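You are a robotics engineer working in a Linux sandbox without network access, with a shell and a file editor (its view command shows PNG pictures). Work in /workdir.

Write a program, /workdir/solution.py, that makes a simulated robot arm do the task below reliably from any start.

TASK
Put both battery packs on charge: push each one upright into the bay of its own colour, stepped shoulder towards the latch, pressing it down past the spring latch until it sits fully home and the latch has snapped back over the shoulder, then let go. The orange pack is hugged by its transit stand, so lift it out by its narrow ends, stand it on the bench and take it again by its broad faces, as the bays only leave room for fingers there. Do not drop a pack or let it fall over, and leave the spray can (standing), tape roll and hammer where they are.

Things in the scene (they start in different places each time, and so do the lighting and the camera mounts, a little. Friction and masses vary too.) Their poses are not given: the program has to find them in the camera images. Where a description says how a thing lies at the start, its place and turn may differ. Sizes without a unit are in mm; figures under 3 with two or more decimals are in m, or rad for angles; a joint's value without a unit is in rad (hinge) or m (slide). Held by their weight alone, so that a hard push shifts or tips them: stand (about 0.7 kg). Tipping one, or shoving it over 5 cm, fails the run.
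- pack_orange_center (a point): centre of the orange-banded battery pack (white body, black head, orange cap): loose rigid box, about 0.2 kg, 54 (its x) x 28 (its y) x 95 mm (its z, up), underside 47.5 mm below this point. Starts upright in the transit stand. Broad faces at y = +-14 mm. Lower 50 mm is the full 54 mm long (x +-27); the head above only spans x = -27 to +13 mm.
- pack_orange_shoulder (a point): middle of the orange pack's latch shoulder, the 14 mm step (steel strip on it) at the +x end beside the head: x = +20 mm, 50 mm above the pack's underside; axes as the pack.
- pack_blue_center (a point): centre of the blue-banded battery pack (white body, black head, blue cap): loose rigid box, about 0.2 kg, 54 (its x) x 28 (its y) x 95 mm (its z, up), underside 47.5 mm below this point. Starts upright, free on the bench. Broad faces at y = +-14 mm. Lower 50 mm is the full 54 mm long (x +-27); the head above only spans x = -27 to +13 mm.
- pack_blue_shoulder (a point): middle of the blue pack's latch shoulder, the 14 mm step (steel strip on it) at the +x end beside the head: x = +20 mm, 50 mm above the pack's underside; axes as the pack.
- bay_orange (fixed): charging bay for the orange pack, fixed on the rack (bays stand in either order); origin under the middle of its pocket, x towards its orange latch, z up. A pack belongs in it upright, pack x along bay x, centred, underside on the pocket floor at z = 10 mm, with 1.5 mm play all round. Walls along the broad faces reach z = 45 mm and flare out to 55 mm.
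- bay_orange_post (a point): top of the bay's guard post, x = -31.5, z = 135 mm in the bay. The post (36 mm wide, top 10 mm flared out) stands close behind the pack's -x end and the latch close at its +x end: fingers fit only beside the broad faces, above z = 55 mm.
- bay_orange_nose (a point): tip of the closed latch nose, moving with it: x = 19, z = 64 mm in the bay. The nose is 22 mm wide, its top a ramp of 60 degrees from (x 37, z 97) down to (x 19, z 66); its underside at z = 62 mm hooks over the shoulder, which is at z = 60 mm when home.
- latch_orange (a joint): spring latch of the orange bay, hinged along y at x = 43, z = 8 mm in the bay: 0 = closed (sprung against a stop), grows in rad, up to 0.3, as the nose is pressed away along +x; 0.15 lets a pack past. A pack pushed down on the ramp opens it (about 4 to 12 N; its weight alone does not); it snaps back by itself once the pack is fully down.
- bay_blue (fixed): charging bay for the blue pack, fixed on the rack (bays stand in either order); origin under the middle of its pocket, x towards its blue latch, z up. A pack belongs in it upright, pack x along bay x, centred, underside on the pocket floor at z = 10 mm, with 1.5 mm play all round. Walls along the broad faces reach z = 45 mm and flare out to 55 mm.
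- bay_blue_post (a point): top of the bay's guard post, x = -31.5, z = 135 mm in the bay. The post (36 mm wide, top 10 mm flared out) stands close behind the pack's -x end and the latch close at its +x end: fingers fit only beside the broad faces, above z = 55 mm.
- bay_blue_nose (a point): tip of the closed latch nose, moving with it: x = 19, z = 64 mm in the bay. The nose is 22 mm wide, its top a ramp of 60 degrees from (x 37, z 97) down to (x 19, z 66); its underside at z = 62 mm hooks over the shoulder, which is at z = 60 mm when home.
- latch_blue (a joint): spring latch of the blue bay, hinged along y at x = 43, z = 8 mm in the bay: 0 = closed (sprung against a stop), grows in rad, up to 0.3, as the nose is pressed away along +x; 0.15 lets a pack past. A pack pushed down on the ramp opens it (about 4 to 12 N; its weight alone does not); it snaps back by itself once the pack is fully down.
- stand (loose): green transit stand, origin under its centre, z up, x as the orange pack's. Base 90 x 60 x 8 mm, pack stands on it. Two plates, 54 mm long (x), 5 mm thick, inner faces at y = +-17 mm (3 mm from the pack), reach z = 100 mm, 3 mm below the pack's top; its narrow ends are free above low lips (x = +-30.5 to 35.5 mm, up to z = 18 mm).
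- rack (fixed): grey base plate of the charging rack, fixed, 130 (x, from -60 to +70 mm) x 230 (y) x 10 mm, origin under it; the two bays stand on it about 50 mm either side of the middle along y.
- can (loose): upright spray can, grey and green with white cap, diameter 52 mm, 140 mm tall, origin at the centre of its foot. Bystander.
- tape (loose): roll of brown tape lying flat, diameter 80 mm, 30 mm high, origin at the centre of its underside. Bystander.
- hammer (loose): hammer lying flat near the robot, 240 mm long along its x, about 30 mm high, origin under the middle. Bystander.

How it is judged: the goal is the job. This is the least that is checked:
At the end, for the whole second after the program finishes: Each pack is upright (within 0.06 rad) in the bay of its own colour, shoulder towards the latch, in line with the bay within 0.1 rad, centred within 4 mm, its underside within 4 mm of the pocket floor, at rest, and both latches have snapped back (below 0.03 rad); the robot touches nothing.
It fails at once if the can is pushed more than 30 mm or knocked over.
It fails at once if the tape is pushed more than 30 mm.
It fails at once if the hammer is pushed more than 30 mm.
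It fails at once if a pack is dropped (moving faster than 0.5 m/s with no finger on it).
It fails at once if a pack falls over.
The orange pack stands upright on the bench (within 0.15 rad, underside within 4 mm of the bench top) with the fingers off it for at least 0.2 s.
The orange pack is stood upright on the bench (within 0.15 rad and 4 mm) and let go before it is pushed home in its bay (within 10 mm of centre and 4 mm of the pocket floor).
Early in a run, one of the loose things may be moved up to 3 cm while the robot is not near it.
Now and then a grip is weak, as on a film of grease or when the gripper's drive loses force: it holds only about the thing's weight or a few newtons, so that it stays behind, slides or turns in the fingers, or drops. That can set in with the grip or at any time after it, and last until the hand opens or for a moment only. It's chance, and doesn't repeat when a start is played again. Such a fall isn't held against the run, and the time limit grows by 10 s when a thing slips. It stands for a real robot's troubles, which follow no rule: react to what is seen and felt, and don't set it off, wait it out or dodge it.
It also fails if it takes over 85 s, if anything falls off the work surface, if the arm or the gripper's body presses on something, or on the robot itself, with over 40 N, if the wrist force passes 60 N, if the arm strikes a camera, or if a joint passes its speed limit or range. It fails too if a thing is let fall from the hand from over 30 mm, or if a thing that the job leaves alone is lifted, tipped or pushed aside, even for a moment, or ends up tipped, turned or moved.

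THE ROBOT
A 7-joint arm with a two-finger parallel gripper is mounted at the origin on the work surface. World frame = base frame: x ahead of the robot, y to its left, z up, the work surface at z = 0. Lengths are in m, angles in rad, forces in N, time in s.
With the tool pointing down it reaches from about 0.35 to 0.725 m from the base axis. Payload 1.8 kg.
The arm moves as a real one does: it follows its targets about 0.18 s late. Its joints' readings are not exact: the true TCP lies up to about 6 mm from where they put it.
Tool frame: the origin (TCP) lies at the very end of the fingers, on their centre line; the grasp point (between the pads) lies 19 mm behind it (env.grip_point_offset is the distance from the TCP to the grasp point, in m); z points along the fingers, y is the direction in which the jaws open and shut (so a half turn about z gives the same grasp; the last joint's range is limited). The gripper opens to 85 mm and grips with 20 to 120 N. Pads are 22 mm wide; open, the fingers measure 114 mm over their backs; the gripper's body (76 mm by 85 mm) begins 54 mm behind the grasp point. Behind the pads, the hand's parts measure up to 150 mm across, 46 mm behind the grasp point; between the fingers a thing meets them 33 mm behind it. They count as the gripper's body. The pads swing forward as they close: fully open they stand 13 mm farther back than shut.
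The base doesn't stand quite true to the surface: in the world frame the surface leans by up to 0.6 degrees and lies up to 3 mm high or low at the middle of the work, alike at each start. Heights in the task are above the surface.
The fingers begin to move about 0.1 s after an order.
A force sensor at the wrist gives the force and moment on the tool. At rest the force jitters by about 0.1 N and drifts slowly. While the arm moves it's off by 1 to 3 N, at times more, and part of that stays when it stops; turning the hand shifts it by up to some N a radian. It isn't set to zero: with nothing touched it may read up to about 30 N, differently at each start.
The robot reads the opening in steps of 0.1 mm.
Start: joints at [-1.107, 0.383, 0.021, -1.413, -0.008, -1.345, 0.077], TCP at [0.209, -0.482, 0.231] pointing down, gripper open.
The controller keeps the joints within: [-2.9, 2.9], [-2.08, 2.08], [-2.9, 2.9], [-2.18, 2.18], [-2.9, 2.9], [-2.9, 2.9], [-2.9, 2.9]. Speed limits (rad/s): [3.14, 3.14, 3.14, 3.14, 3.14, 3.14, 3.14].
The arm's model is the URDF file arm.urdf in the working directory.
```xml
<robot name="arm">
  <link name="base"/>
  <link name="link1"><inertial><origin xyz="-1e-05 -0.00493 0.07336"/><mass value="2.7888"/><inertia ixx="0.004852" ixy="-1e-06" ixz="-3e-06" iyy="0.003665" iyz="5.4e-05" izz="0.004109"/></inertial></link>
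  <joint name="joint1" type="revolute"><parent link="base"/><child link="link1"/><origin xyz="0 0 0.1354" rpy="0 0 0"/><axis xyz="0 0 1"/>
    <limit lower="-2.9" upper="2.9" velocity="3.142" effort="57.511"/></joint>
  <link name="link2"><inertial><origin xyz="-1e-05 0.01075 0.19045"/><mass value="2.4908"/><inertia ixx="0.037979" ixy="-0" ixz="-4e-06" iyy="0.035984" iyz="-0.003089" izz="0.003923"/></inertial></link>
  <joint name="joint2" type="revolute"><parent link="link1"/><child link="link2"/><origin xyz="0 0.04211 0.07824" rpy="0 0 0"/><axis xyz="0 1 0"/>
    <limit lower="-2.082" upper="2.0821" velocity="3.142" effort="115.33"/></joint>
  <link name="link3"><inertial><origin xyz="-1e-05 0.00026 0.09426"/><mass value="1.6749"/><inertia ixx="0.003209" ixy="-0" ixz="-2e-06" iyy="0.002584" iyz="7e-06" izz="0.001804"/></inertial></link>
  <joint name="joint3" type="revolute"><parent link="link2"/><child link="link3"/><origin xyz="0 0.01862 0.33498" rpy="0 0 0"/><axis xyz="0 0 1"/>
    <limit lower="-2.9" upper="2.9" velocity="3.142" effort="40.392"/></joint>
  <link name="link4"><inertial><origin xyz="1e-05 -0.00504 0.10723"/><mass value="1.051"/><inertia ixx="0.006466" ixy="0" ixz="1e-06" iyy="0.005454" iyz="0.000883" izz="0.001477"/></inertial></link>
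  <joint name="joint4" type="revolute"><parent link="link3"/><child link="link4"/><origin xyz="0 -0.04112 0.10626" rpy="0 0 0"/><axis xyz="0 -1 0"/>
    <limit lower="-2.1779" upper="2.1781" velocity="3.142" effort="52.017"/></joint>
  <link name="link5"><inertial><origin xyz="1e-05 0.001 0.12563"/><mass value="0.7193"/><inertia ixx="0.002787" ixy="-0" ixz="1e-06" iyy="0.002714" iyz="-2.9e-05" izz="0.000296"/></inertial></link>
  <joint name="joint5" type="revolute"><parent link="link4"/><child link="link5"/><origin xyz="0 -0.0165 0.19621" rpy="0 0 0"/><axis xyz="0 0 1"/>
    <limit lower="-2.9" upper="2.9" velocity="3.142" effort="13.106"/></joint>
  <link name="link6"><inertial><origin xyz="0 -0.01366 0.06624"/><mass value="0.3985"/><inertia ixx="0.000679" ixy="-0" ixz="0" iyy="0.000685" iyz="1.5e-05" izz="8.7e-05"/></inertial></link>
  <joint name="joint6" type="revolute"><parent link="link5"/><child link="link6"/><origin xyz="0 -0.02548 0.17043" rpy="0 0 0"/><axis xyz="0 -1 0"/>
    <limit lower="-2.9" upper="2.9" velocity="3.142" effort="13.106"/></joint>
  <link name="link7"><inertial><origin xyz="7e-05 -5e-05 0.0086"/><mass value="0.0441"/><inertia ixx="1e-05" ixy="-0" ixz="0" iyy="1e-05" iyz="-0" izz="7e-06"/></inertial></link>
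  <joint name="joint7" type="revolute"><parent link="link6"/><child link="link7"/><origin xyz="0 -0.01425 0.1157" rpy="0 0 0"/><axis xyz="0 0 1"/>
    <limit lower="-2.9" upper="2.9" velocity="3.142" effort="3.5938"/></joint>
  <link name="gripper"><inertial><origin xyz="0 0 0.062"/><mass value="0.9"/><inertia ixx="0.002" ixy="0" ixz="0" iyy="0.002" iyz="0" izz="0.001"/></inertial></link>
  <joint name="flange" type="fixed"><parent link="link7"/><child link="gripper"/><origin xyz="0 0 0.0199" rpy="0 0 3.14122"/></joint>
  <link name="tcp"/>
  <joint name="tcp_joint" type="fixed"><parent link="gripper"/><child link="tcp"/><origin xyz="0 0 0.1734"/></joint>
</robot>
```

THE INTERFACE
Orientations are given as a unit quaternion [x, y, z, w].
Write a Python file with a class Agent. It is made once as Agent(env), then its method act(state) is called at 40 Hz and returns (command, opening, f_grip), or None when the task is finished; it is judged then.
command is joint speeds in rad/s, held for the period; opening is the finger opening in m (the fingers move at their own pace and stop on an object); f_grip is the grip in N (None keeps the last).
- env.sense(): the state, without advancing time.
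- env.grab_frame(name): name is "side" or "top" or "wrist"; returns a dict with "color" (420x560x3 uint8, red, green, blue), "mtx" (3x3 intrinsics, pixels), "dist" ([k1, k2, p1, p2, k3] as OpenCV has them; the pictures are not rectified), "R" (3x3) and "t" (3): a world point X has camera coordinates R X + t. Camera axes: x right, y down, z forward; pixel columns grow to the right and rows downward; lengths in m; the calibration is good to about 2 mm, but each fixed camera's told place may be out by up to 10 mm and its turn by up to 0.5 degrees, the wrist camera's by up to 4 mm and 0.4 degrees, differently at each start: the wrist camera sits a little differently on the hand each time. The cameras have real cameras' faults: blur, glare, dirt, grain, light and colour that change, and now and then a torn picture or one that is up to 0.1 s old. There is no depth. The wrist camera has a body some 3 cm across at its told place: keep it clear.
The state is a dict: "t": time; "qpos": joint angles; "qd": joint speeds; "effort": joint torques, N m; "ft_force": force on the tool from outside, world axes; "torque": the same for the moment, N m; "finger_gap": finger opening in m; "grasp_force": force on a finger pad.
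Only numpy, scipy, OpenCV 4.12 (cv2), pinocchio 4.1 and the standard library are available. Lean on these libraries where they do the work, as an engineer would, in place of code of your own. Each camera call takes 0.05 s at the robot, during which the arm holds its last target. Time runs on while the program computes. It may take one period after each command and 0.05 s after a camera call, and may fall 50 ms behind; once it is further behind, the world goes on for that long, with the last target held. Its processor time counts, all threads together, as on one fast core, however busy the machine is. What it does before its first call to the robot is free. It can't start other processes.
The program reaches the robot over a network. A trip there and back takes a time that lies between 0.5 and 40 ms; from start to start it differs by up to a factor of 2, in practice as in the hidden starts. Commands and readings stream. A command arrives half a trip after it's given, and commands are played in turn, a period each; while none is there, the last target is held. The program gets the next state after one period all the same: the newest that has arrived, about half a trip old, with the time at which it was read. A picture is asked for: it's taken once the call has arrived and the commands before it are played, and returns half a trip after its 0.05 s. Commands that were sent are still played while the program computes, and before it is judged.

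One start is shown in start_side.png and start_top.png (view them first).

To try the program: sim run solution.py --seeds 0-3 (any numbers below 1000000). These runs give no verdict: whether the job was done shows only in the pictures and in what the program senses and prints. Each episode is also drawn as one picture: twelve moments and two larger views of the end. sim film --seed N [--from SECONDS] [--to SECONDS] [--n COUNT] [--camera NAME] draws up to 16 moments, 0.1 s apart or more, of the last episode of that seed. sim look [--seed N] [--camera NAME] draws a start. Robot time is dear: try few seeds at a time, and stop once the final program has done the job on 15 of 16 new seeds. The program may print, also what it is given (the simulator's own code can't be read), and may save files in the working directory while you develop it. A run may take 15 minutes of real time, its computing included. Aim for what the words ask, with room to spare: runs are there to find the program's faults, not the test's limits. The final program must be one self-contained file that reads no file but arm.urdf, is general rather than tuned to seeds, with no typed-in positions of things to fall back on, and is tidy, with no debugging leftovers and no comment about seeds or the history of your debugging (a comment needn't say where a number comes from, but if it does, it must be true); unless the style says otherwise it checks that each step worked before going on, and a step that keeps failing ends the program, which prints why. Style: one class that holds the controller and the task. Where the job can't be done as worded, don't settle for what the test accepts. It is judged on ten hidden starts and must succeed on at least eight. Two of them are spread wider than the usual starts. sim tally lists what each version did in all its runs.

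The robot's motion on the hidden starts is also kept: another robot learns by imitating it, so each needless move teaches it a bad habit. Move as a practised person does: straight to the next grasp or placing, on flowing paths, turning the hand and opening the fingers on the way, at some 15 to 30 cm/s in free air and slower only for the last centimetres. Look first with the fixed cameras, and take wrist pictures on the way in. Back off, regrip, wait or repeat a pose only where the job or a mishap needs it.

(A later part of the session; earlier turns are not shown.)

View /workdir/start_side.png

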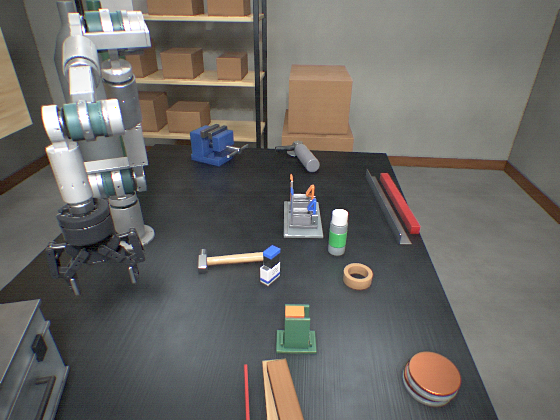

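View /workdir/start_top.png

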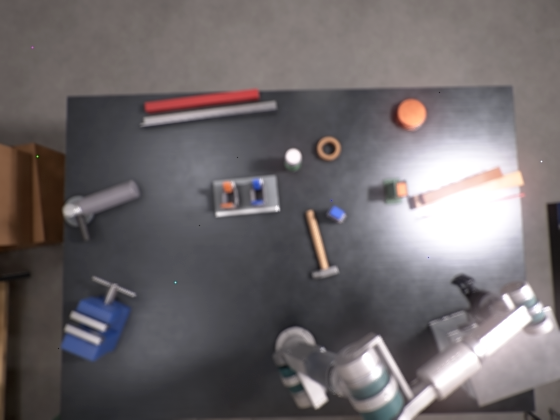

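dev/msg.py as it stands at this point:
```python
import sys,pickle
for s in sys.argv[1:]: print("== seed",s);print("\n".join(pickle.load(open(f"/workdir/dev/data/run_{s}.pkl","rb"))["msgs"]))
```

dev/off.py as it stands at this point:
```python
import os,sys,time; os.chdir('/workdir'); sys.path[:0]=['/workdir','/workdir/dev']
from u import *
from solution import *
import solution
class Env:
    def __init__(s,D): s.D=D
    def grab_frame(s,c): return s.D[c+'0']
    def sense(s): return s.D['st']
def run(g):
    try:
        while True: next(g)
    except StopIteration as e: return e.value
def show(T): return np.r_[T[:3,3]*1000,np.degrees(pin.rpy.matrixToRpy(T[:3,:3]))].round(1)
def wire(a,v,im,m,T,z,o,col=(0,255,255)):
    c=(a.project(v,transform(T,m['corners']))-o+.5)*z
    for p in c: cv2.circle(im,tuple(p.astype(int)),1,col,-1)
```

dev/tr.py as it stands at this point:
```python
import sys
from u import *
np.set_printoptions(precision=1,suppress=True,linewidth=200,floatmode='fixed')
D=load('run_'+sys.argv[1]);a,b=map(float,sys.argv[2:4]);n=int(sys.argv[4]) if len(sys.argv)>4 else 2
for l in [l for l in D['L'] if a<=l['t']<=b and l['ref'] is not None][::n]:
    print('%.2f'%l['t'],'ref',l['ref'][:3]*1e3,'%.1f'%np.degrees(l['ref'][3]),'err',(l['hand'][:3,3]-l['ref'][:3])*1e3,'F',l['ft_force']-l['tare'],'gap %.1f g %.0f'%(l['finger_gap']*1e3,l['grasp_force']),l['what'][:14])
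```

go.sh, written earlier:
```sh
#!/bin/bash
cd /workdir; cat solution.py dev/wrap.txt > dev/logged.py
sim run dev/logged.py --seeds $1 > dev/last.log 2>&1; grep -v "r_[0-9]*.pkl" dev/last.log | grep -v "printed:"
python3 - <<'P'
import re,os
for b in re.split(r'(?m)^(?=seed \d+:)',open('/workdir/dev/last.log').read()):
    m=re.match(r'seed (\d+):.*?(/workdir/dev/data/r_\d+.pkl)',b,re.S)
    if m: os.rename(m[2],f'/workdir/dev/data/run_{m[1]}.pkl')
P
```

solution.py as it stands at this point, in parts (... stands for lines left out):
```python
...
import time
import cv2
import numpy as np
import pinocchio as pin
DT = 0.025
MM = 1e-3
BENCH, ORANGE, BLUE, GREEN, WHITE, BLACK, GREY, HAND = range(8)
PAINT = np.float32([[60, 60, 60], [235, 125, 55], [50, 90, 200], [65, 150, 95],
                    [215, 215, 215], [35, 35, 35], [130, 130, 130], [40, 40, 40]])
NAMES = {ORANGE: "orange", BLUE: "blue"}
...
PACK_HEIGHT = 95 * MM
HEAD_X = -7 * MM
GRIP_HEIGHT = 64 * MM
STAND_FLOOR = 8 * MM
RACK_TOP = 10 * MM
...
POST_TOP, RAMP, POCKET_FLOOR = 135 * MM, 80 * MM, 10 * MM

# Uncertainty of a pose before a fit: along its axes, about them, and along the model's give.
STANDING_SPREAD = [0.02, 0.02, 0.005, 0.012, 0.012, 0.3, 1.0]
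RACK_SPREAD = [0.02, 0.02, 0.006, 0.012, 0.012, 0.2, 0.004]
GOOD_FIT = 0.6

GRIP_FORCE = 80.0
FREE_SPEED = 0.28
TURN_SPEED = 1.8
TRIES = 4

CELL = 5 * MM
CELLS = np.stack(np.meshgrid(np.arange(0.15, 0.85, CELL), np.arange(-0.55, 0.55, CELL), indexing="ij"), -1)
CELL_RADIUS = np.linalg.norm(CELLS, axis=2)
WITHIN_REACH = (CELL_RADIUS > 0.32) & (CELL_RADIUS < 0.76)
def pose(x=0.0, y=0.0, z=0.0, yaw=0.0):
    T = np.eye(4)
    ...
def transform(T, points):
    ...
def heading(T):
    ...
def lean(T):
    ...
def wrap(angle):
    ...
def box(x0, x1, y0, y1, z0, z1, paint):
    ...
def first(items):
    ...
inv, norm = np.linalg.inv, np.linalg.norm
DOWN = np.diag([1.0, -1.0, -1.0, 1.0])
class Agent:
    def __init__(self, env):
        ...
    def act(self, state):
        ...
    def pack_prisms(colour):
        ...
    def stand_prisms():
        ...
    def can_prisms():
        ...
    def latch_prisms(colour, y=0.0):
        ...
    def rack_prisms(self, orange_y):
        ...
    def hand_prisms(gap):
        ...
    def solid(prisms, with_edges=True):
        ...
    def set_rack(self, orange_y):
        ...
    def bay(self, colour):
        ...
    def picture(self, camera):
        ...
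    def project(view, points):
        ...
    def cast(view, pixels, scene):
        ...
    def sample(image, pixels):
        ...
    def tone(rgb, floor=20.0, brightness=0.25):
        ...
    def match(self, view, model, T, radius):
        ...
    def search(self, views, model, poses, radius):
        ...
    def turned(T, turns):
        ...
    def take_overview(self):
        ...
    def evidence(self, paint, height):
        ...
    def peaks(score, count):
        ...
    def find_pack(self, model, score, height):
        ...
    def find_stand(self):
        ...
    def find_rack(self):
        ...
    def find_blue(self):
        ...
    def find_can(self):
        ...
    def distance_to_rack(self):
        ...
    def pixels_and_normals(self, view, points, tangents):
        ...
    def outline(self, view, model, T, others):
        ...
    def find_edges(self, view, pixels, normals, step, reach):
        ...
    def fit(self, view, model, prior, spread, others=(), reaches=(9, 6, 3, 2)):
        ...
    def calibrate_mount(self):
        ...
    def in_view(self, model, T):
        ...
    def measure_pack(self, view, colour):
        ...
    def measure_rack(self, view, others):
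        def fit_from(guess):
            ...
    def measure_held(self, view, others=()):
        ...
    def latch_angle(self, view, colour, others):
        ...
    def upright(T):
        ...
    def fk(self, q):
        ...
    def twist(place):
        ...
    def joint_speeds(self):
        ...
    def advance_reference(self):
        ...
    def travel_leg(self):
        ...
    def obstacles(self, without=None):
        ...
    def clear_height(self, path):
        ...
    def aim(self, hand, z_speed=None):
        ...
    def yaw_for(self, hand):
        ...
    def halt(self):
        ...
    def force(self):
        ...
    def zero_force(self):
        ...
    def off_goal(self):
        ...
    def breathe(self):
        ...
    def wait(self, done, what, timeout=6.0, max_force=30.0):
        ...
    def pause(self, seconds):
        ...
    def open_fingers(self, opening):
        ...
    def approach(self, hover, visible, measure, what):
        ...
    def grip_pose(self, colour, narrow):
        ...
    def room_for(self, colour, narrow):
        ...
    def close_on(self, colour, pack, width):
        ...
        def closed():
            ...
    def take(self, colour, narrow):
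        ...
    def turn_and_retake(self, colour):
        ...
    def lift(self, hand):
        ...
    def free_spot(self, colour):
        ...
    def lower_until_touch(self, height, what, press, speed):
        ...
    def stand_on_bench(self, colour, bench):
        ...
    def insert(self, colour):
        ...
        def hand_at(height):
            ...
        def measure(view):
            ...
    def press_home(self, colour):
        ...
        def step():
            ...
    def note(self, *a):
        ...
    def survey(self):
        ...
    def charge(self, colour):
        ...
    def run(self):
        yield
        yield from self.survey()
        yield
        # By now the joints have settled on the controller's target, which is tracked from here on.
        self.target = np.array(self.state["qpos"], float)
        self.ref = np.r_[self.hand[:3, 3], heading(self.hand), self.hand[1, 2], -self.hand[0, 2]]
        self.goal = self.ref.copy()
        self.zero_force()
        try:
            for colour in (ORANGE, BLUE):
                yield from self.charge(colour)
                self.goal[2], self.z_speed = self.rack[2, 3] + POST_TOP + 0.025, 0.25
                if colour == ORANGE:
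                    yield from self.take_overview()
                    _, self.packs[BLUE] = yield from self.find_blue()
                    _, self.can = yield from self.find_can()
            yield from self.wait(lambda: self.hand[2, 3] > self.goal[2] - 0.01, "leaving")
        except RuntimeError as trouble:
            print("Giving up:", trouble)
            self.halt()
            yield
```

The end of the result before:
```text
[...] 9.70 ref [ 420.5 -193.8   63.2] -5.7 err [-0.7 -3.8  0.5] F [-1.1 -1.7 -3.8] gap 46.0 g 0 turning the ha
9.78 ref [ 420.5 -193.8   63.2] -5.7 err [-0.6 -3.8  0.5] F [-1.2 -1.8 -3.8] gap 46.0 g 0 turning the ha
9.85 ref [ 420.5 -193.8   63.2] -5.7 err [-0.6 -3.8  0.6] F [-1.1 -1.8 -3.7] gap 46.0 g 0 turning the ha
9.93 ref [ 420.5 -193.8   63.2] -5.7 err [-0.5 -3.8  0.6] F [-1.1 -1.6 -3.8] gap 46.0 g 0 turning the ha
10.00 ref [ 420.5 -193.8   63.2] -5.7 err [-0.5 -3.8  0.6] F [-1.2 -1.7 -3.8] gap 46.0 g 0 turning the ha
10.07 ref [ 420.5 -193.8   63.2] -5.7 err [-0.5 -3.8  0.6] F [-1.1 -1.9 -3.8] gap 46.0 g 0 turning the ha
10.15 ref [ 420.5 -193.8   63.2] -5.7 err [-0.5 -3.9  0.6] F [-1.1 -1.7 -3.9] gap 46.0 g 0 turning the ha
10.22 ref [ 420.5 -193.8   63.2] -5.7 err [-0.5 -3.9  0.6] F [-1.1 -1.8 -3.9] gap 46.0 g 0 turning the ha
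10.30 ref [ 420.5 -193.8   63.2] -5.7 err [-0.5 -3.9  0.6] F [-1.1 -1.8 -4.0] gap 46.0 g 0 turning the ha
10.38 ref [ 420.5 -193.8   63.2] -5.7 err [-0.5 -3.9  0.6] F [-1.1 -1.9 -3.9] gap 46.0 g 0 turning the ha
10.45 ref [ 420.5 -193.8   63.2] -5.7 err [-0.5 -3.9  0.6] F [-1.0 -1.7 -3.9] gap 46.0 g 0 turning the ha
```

```bash
cd /workdir; python3 - <<'E'
s=open('solution.py').read()
s=s.replace('''        yield
        yield from self.survey()
        yield
        # By now the joints have settled on the controller's target, which is tracked from here on.
        self.target = np.array(self.state["qpos"], float)
        self.ref = np.r_[self.hand[:3, 3], heading(self.hand), self.hand[1, 2], -self.hand[0, 2]]
''','''        yield from self.survey()
        yield
        # The controller's joint target sets out from the start joints, which the readings miss a little.
        at_start = np.abs(self.state["qpos"] - START_JOINTS).max() < 0.02
        self.target = np.array(START_JOINTS if at_start else self.state["qpos"], float)
        hand = self.fk(self.target)
        self.ref = np.r_[hand[:3, 3], heading(hand), hand[1, 2], -hand[0, 2]]
''').replace("GRIP_FORCE = 80.0","START_JOINTS = np.array([-1.107, 0.383, 0.021, -1.413, -0.008, -1.345, 0.077])\nGRIP_FORCE = 80.0")
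open('solution.py','w').write(s)
E
dev/go.sh 5; python3 dev/msg.py 5
```

```text
seed 5: ran (16.9 s, 0.09 s of it while the program computed)
  peaks (forces smoothed over 0.04 s; joint_speed as a share of its limit): {'wrist_N': 18.73, 'joint_speed': 0.59}
    15.56 Traceback (most recent call last):
        m, n = a.shape[-2:]
        ^^^^
    ValueError: not enough values to unpack (expected 2, got 0)
    
    During handling of the above exception, another exception occurred:
    
    Traceback (most recent call last):
      File "/workdir/dev/logged.py", line 939, in act
        try: r=super().act(st)
               ~~~~~~~~~~~^^^^
      File "/workdir/dev/logged.py", line 118, in act
        next(self.task)
        ~~~~^^^^^^^^^^^
      File "/workdir/dev/logged.py", line 905, in run
        yield from self.charge(colour)
      File "/workdir/dev/logged.py", line 891, in charge
        yield from self.insert(colour)
      File "/workdir/dev/logged.py", line 840, in insert
        yield from self.press_home(colour)
      File "/workdir/dev/logged.py", line 864, in press_home
        yield from self.measure_rack(view, others)
      File "/workdir/dev/logged.py", line 514, in measure_rack
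        quality, T, widening = fit_from(self.upright(self.rack))
                               ~~~~~~~~^^^^^^^^^^^^^^^^^^^^^^^^^
      File "/workdir/dev/logged.py", line 512, in fit_from
        return self.fit(view, self.rack_model, guess, RACK_SPREAD, others)
               ~~~~~~~~^^^^^^^^^^^^^^^^^^^^^^^^^^^^^^^^^^^^^^^^^^^^^^^^^^^
      File "/workdir/dev/logged.py", line 929, in fit
        r=super().fit(view,model,prior,spread,others,*a,**k)
      File "/workdir/dev/logged.py", line 443, in fit
        kept, step = self.outline(view, model, T, others)
                     ~~~~~~~~~~~~^^^^^^^^^^^^^^^^^^^^^^^^
      File "/workdir/dev/logged.py", line 406, in outline
        kept = kept[self.cast(view, pixels[kept], scene)[0] > depth[kept] - MM]
                    ~~~~~~~~~^^^^^^^^^^^^^^^^^^^^^^^^^^^
      File "/workdir/dev/logged.py", line 243, in cast
        eye = inv(T) @ view["place"]
              ~~~^^^
    numpy.linalg.LinAlgError: 0-dimensional array given. Array must be at least two-dimensional
    
seed 5 drawn, picture: /workdir/pics/film_21_5.png
1 run
== seed 5
0.95 reaching for the orange pack
2.15   fit 3 stand q=0.99 [528.4, -331.5, 5.0, 0.5, 0.5, -6.5] give 0.0000 off 116.0 z 176
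2.69   fit 4 stand q=0.96 [528.5, -332.5, 5.8, 0.1, 0.7, -7.7] give 0.0000 off 7.1 z 147
3.63 closing the fingers
3.98 lifting the pack
4.36   fit 5 orange(hand) q=0.91 [-1.4, 6.3, -66.5, -0.2, 0.7, 89.9] give 0.0000 off 176.0 z 83
4.36 standing the orange pack on the bench
5.36   fit 6 orange(hand) q=0.97 [-0.6, 6.2, -65.1, -0.3, 0.7, 89.9] give 0.0000 off 76.6 z 190
7.11 opening the fingers
7.33 turning the hand round the orange pack
8.51   fit 7 orange q=1.00 [421.6, -189.7, -1.4, -0.1, 0.7, -6.5] give 0.0000 off 11.7 z 61
8.90 closing the fingers
9.25 lifting the pack
9.60   fit 8 orange(hand) q=0.85 [1.7, 0.1, -63.8, -0.1, 0.8, -0.0] give 0.0000 off 458.8 z 76
9.60 carrying the orange pack to its bay
11.17   fit 9 orange(hand) q=0.91 [1.9, -0.2, -68.0, -0.1, 0.5, -0.0] give 0.0000 off 133.6 z 256
11.28   fit 9 rack q=1.00 [512.4, 202.4, 6.2, 0.0, 0.2, -7.9] give -0.0029 off 101.0 z 256
11.78   fit 10 orange(hand) q=0.98 [1.9, -0.7, -67.8, -0.2, 0.6, -0.0] give 0.0000 off 8.0 z 250
11.91   fit 10 rack q=0.99 [512.6, 201.4, 6.6, -0.1, 0.0, -7.5] give 0.0003 off 3.7 z 242
11.91 pressing the orange pack home
15.33   fit 11 orange(hand) q=0.33 [2.1, -0.4, -63.0, -0.2, 1.7, -0.1] give 0.0000 off 1.0 z 83
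15.46   fit 11 orange(hand) q=0.38 [0.5, -0.5, -68.9, -0.2, 1.2, -0.1] give 0.0000 off 1.1 z 83
15.48   fit 11 orange(hand) q=0.26 [3.4, -0.3, -60.4, -0.2, 1.6, -0.1] give 0.0000 off 1.1 z 83
15.48   fit 11 orange(hand) q=0.42 [-0.6, -0.8, -71.2, -0.1, 1.2, -0.1] give 0.0000 off 1.1 z 83
15.51   fit 11 orange(hand) q=0.44 [4.7, -0.2, -56.9, -0.3, 1.7, -0.0] give 0.0000 off 1.1 z 83
15.51   fit 11 orange(hand) q=0.06 [3.5, -1.7, -92.1, -0.1, 1.4, -0.0] give 0.0000 off 1.1 z 83
15.53   fit 11 orange(hand) q=0.15 [-2.6, 0.1, -45.2, -0.2, -0.2, -0.0] give 0.0000 off 1.1 z 83
15.56 Traceback (most recent call last):
    m, n = a.shape[-2:]
    ^^^^
ValueError: not enough values to unpack (expected 2, got 0)

During handling of the above exception, another exception occurred:

Traceback (most recent call last):
  File "/workdir/dev/logged.py", line 939, in act
    try: r=super().act(st)
           ~~~~~~~~~~~^^^^
  File "/workdir/dev/logged.py", line 118, in act
    next(self.task)
    ~~~~^^^^^^^^^^^
  File "/workdir/dev/logged.py", line 905, in run
    yield from self.charge(colour)
  File "/workdir/dev/logged.py", line 891, in charge
    yield from self.insert(colour)
  File "/workdir/dev/logged.py", line 840, in insert
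    yield from self.press_home(colour)
  File "/workdir/dev/logged.py", line 864, in press_home
    yield from self.measure_rack(view, others)
  File "/workdir/dev/logged.py", line 514, in measure_rack
    quality, T, widening = fit_from(self.upright(self.rack))
                           ~~~~~~~~^^^^^^^^^^^^^^^^^^^^^^^^^
  File "/workdir/dev/logged.py", line 512, in fit_from
    return self.fit(view, self.rack_model, guess, RACK_SPREAD, others)
           ~~~~~~~~^^^^^^^^^^^^^^^^^^^^^^^^^^^^^^^^^^^^^^^^^^^^^^^^^^^
  File "/workdir/dev/logged.py", line 929, in fit
    r=super().fit(view,model,prior,spread,others,*a,**k)
  File "/workdir/dev/logged.py", line 443, in fit
    kept, step = self.outline(view, model, T, others)
                 ~~~~~~~~~~~~^^^^^^^^^^^^^^^^^^^^^^^^
  File "/workdir/dev/logged.py", line 406, in outline
    kept = kept[self.cast(view, pixels[kept], scene)[0] > depth[kept] - MM]
                ~~~~~~~~~^^^^^^^^^^^^^^^^^^^^^^^^^^^
  File "/workdir/dev/logged.py", line 243, in cast
    eye = inv(T) @ view["place"]
          ~~~^^^
numpy.linalg.LinAlgError: 0-dimensional array given. Array must be at least two-dimensional

15.56 mount [-2.0, -1.3, -0.5, 0.0, 0.0, 0.0] half spacing 47.074
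```

```bash
cd /workdir/dev; cat > vf.py <<'E'
from off import *
def view_of(f):
    v=dict(f);grey=np.median(v["color"][::8,::8].reshape(-1,3),axis=0)+8;v['rgb']=v['color']*np.float32(grey.mean()/grey);return v
A=Agent(None)
def overlay(v,items,size=600,crop=None):
    pts=[]
    for m,T,others in items:
        k,step=A.outline(v,m,T,others)
        if len(k)==0: continue
        p,n=A.pixels_and_normals(v,transform(T,m['points'][k]),m['tangents'][k]@T[:3,:3].T);o,s=A.find_edges(v,p,n,step,3);pts+=list(zip(p,p+o[:,None]*n,s))
    P=np.array([p[0] for p in pts]) if pts else np.array([[100,100],[400,400]]);lo=P.min(0)-20;z=size/max(P.max(0)+20-lo)
    g=200/np.percentile(v['color'],99)
    im=cv2.warpAffine(cv2.convertScaleAbs(v['color'],alpha=max(g,1)),np.array([[z,0,-lo[0]*z],[0,z,-lo[1]*z]]),(size,size),flags=cv2.INTER_CUBIC)
    for a,b,s in pts:
        a=tuple(np.round((a-lo)*z).astype(int));b=tuple(np.round((b-lo)*z).astype(int));cv2.circle(im,a,2,(0,255,0) if s else (255,0,255),-1)
        if s: cv2.line(im,a,b,(255,255,0))
    return im
if __name__=='__main__':
    ims=[]
    for arg in sys.argv[1:]:
        s,idx=arg.split(':');D=load('run_'+s)
        for i in map(int,idx.split(',')):
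            best={}
            for f in D['fits']:
                if f[0]==i and (f[1] not in best or f[6][0]>best[f[1]][6][0]): best[f[1]]=f
            im=overlay(view_of(D['F'][i]),[(f[2],f[6][1],f[5]) for f in best.values()]);cv2.putText(im,f'{s}:{i} '+' '.join('%.2f'%f[6][0] for f in best.values()),(5,20),0,.7,(255,255,0),2);ims.append(im)
    save('w',grid(ims,3))
E
python3 vf.py 5:5,7,8,9,10,11; python3 tr.py 5 11.6 15.6 3
```

View /workdir/dev/w.png

```text
11.61 ref [516.6 247.1 247.1] -7.8 err [ -7.2 -31.6   9.2] F [ 0.7 -0.3 -4.4] gap 26.7 g 84 carrying the o
11.68 ref [516.9 248.4 239.6] -7.9 err [ -5.1 -16.7  15.5] F [-0.0 -1.5 -3.8] gap 26.7 g 84 carrying the o
11.76 ref [517.1 248.9 232.1] -7.9 err [-4.7 -7.0 20.0] F [-2.7 -0.1 -5.4] gap 26.7 g 84 carrying the o
11.93 ref [516.8 249.1 224.7] -7.7 err [ 1.1 -2.8 16.2] F [ 1.0 -1.2 -0.4] gap 26.7 g 84 pressing the o
12.01 ref [516.6 249.2 217.2] -7.6 err [ 2.4 -1.4 19.4] F [ 0.5 -0.4 -0.4] gap 26.7 g 84 pressing the o
12.08 ref [516.5 249.3 209.7] -7.5 err [ 1.6 -1.8 22.3] F [ 0.5  0.2 -1.0] gap 26.7 g 84 pressing the o
12.16 ref [516.5 249.3 202.2] -7.5 err [ 0.4 -1.7 23.4] F [-0.1 -0.9  0.5] gap 26.7 g 84 pressing the o
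12.23 ref [516.5 249.3 194.7] -7.5 err [ 0.4 -1.3 23.9] F [ 0.4 -0.8  1.0] gap 26.7 g 84 pressing the o
12.31 ref [516.5 249.3 187.2] -7.5 err [ 0.2 -1.0 24.0] F [-0.5  0.4 -0.6] gap 26.7 g 84 pressing the o
12.38 ref [516.5 249.2 179.7] -7.5 err [ 0.1 -0.7 24.0] F [ 1.1 -1.3  0.3] gap 26.7 g 84 pressing the o
12.46 ref [516.4 249.2 172.6] -7.5 err [-0.0 -0.3 23.5] F [ 0.2 -0.5 -0.7] gap 26.7 g 84 pressing the o
12.53 ref [516.4 249.2 166.7] -7.5 err [-0.1 -0.1 21.8] F [ 0.3 -1.5 -1.1] gap 26.7 g 84 pressing the o
12.61 ref [516.4 249.2 161.9] -7.5 err [-0.1 -0.1 19.2] F [-0.5 -0.3 -0.7] gap 26.7 g 84 pressing the o
12.68 ref [516.4 249.2 157.9] -7.5 err [-0.2 -0.0 16.4] F [-0.4 -1.4 -1.3] gap 26.7 g 84 pressing the o
12.76 ref [516.4 249.2 154.2] -7.5 err [-0.2  0.0 14.2] F [ 0.7 -0.1 -0.8] gap 26.7 g 84 pressing the o
12.83 ref [516.4 249.2 150.4] -7.5 err [-0.2  0.0 12.9] F [ 0.5 -0.6 -1.0] gap 26.7 g 84 pressing the o
12.91 ref [516.4 249.2 146.7] -7.5 err [-0.2 -0.0 12.3] F [ 0.2 -0.7 -1.5] gap 26.7 g 84 pressing the o
12.98 ref [516.4 249.2 142.9] -7.5 err [-0.2  0.0 12.0] F [-1.0 -0.7 -1.0] gap 26.7 g 84 pressing the o
13.06 ref [516.4 249.1 139.2] -7.5 err [-0.3  0.0 11.9] F [-0.4 -0.5  0.6] gap 26.7 g 84 pressing the o
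13.13 ref [516.4 249.1 135.4] -7.5 err [-0.5  0.5 12.2] F [-1.1 -0.2  0.9] gap 26.7 g 84 pressing the o
13.21 ref [516.4 249.1 131.7] -7.5 err [-0.5  1.1 12.5] F [-0.9 -0.6  1.6] gap 26.7 g 84 pressing the o
13.28 ref [516.4 249.1 127.9] -7.5 err [-0.4  1.7 12.9] F [-0.9 -0.0  4.1] gap 26.7 g 84 pressing the o
13.36 ref [516.4 249.1 124.2] -7.5 err [-0.4  1.2 11.9] F [ 0.5 -0.1  0.1] gap 26.7 g 84 pressing the o
13.43 ref [516.4 249.1 120.4] -7.5 err [-0.4  0.8 11.7] F [ 0.5 -0.7  1.1] gap 26.7 g 84 pressing the o
13.51 ref [516.4 249.1 116.7] -7.5 err [-0.5  0.4 11.6] F [-0.0 -1.4  0.9] gap 26.7 g 84 pressing the o
13.58 ref [516.4 249.1 112.9] -7.5 err [-0.5  0.2 11.5] F [-0.3 -0.5  0.9] gap 26.7 g 84 pressing the o
13.66 ref [516.4 249.1 109.2] -7.5 err [-0.5  0.3 11.6] F [-0.2 -1.1  0.6] gap 26.7 g 84 pressing the o
13.73 ref [516.4 249.1 105.4] -7.5 err [-0.5  0.3 11.6] F [ 0.5 -1.7  0.5] gap 26.7 g 84 pressing the o
13.81 ref [516.4 249.1 101.7] -7.5 err [-0.5  0.3 11.6] F [ 0.0 -1.1  0.4] gap 26.7 g 84 pressing the o
13.88 ref [516.4 249.1  97.9] -7.5 err [-0.5  0.3 11.7] F [-0.3 -0.8  1.1] gap 26.7 g 84 pressing the o
13.96 ref [516.4 249.1  94.3] -7.5 err [-0.5  0.2 11.6] F [-0.0 -0.5  1.0] gap 26.7 g 84 pressing the o
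14.03 ref [516.4 249.1  91.5] -7.5 err [-0.5  0.2 10.5] F [-0.4 -0.4  0.3] gap 26.7 g 84 pressing the o
14.11 ref [516.4 249.0  89.6] -7.5 err [-0.5  0.2  8.7] F [-1.2 -0.3  0.6] gap 26.7 g 84 pressing the o
14.18 ref [516.3 249.0  88.3] -7.5 err [-0.5  0.3  6.7] F [-0.7  0.3  1.0] gap 26.7 g 84 pressing the o
14.26 ref [516.3 249.0  87.4] -7.5 err [-0.5  0.4  4.9] F [ 0.0 -0.6 -0.1] gap 26.7 g 84 pressing the o
14.33 ref [516.3 249.0  86.7] -7.5 err [-0.5  0.4  3.3] F [ 0.6 -0.6 -1.5] gap 26.7 g 84 pressing the o
14.41 ref [516.3 249.0  86.0] -7.5 err [-0.6  0.1  2.2] F [ 0.5 -0.7 -1.2] gap 26.7 g 84 pressing the o
14.48 ref [516.3 249.0  85.4] -7.5 err [-0.6  0.1  2.2] F [-0.7 -1.0  0.3] gap 26.7 g 84 pressing the o
14.56 ref [516.3 249.0  84.7] -7.5 err [-0.6  0.4  2.1] F [-0.6 -1.0  0.6] gap 26.7 g 84 pressing the o
14.63 ref [516.3 249.0  84.0] -7.5 err [-0.5  0.5  2.1] F [-0.3 -0.8  0.3] gap 26.7 g 84 pressing the o
14.71 ref [516.3 249.0  83.3] -7.5 err [-0.5  0.4  1.4] F [ 0.2 -0.4 -1.2] gap 26.7 g 84 pressing the o
14.78 ref [516.3 249.0  82.7] -7.5 err [ 0.0 -0.1  1.9] F [ 0.3 -1.1 -0.6] gap 26.7 g 84 pressing the o
14.86 ref [516.3 249.0  82.0] -7.5 err [ 0.2 -0.4  2.0] F [ 0.0 -1.1 -0.4] gap 26.7 g 84 pressing the o
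14.93 ref [516.3 249.0  81.3] -7.5 err [ 0.3 -0.6  2.2] F [-0.4 -0.8  1.4] gap 26.7 g 84 pressing the o
15.01 ref [516.3 249.0  80.6] -7.5 err [ 0.4 -0.5  2.8] F [-0.9 -0.7  4.2] gap 26.7 g 84 pressing the o
15.08 ref [516.3 249.0  80.0] -7.5 err [ 0.5 -0.5  3.4] F [-1.4 -0.8  6.9] gap 26.7 g 85 pressing the o
15.16 ref [516.3 249.0  79.3] -7.5 err [ 0.6 -0.5  4.0] F [-2.2 -1.3  9.9] gap 26.7 g 85 pressing the o
15.23 ref [516.3 249.0  78.6] -7.5 err [ 0.6 -0.4  4.7] F [-2.9 -1.4 12.1] gap 26.7 g 86 pressing the o
15.31 ref [516.3 249.0  77.9] -7.5 err [ 0.7 -0.5  5.3] F [-3.3 -1.6 14.1] gap 26.7 g 86 pressing the o
15.48 ref [516.3 249.0  83.2] -7.5 err [ 0.9 -0.5 -0.1] F [-4.6 -1.7 18.9] gap 26.7 g 87 pressing the o
15.56 ref [516.3 249.0  83.2] -7.5 err [ 0.9 -0.5 -0.1] F [-4.8 -1.8 19.3] gap 26.7 g 87 pressing the o
```

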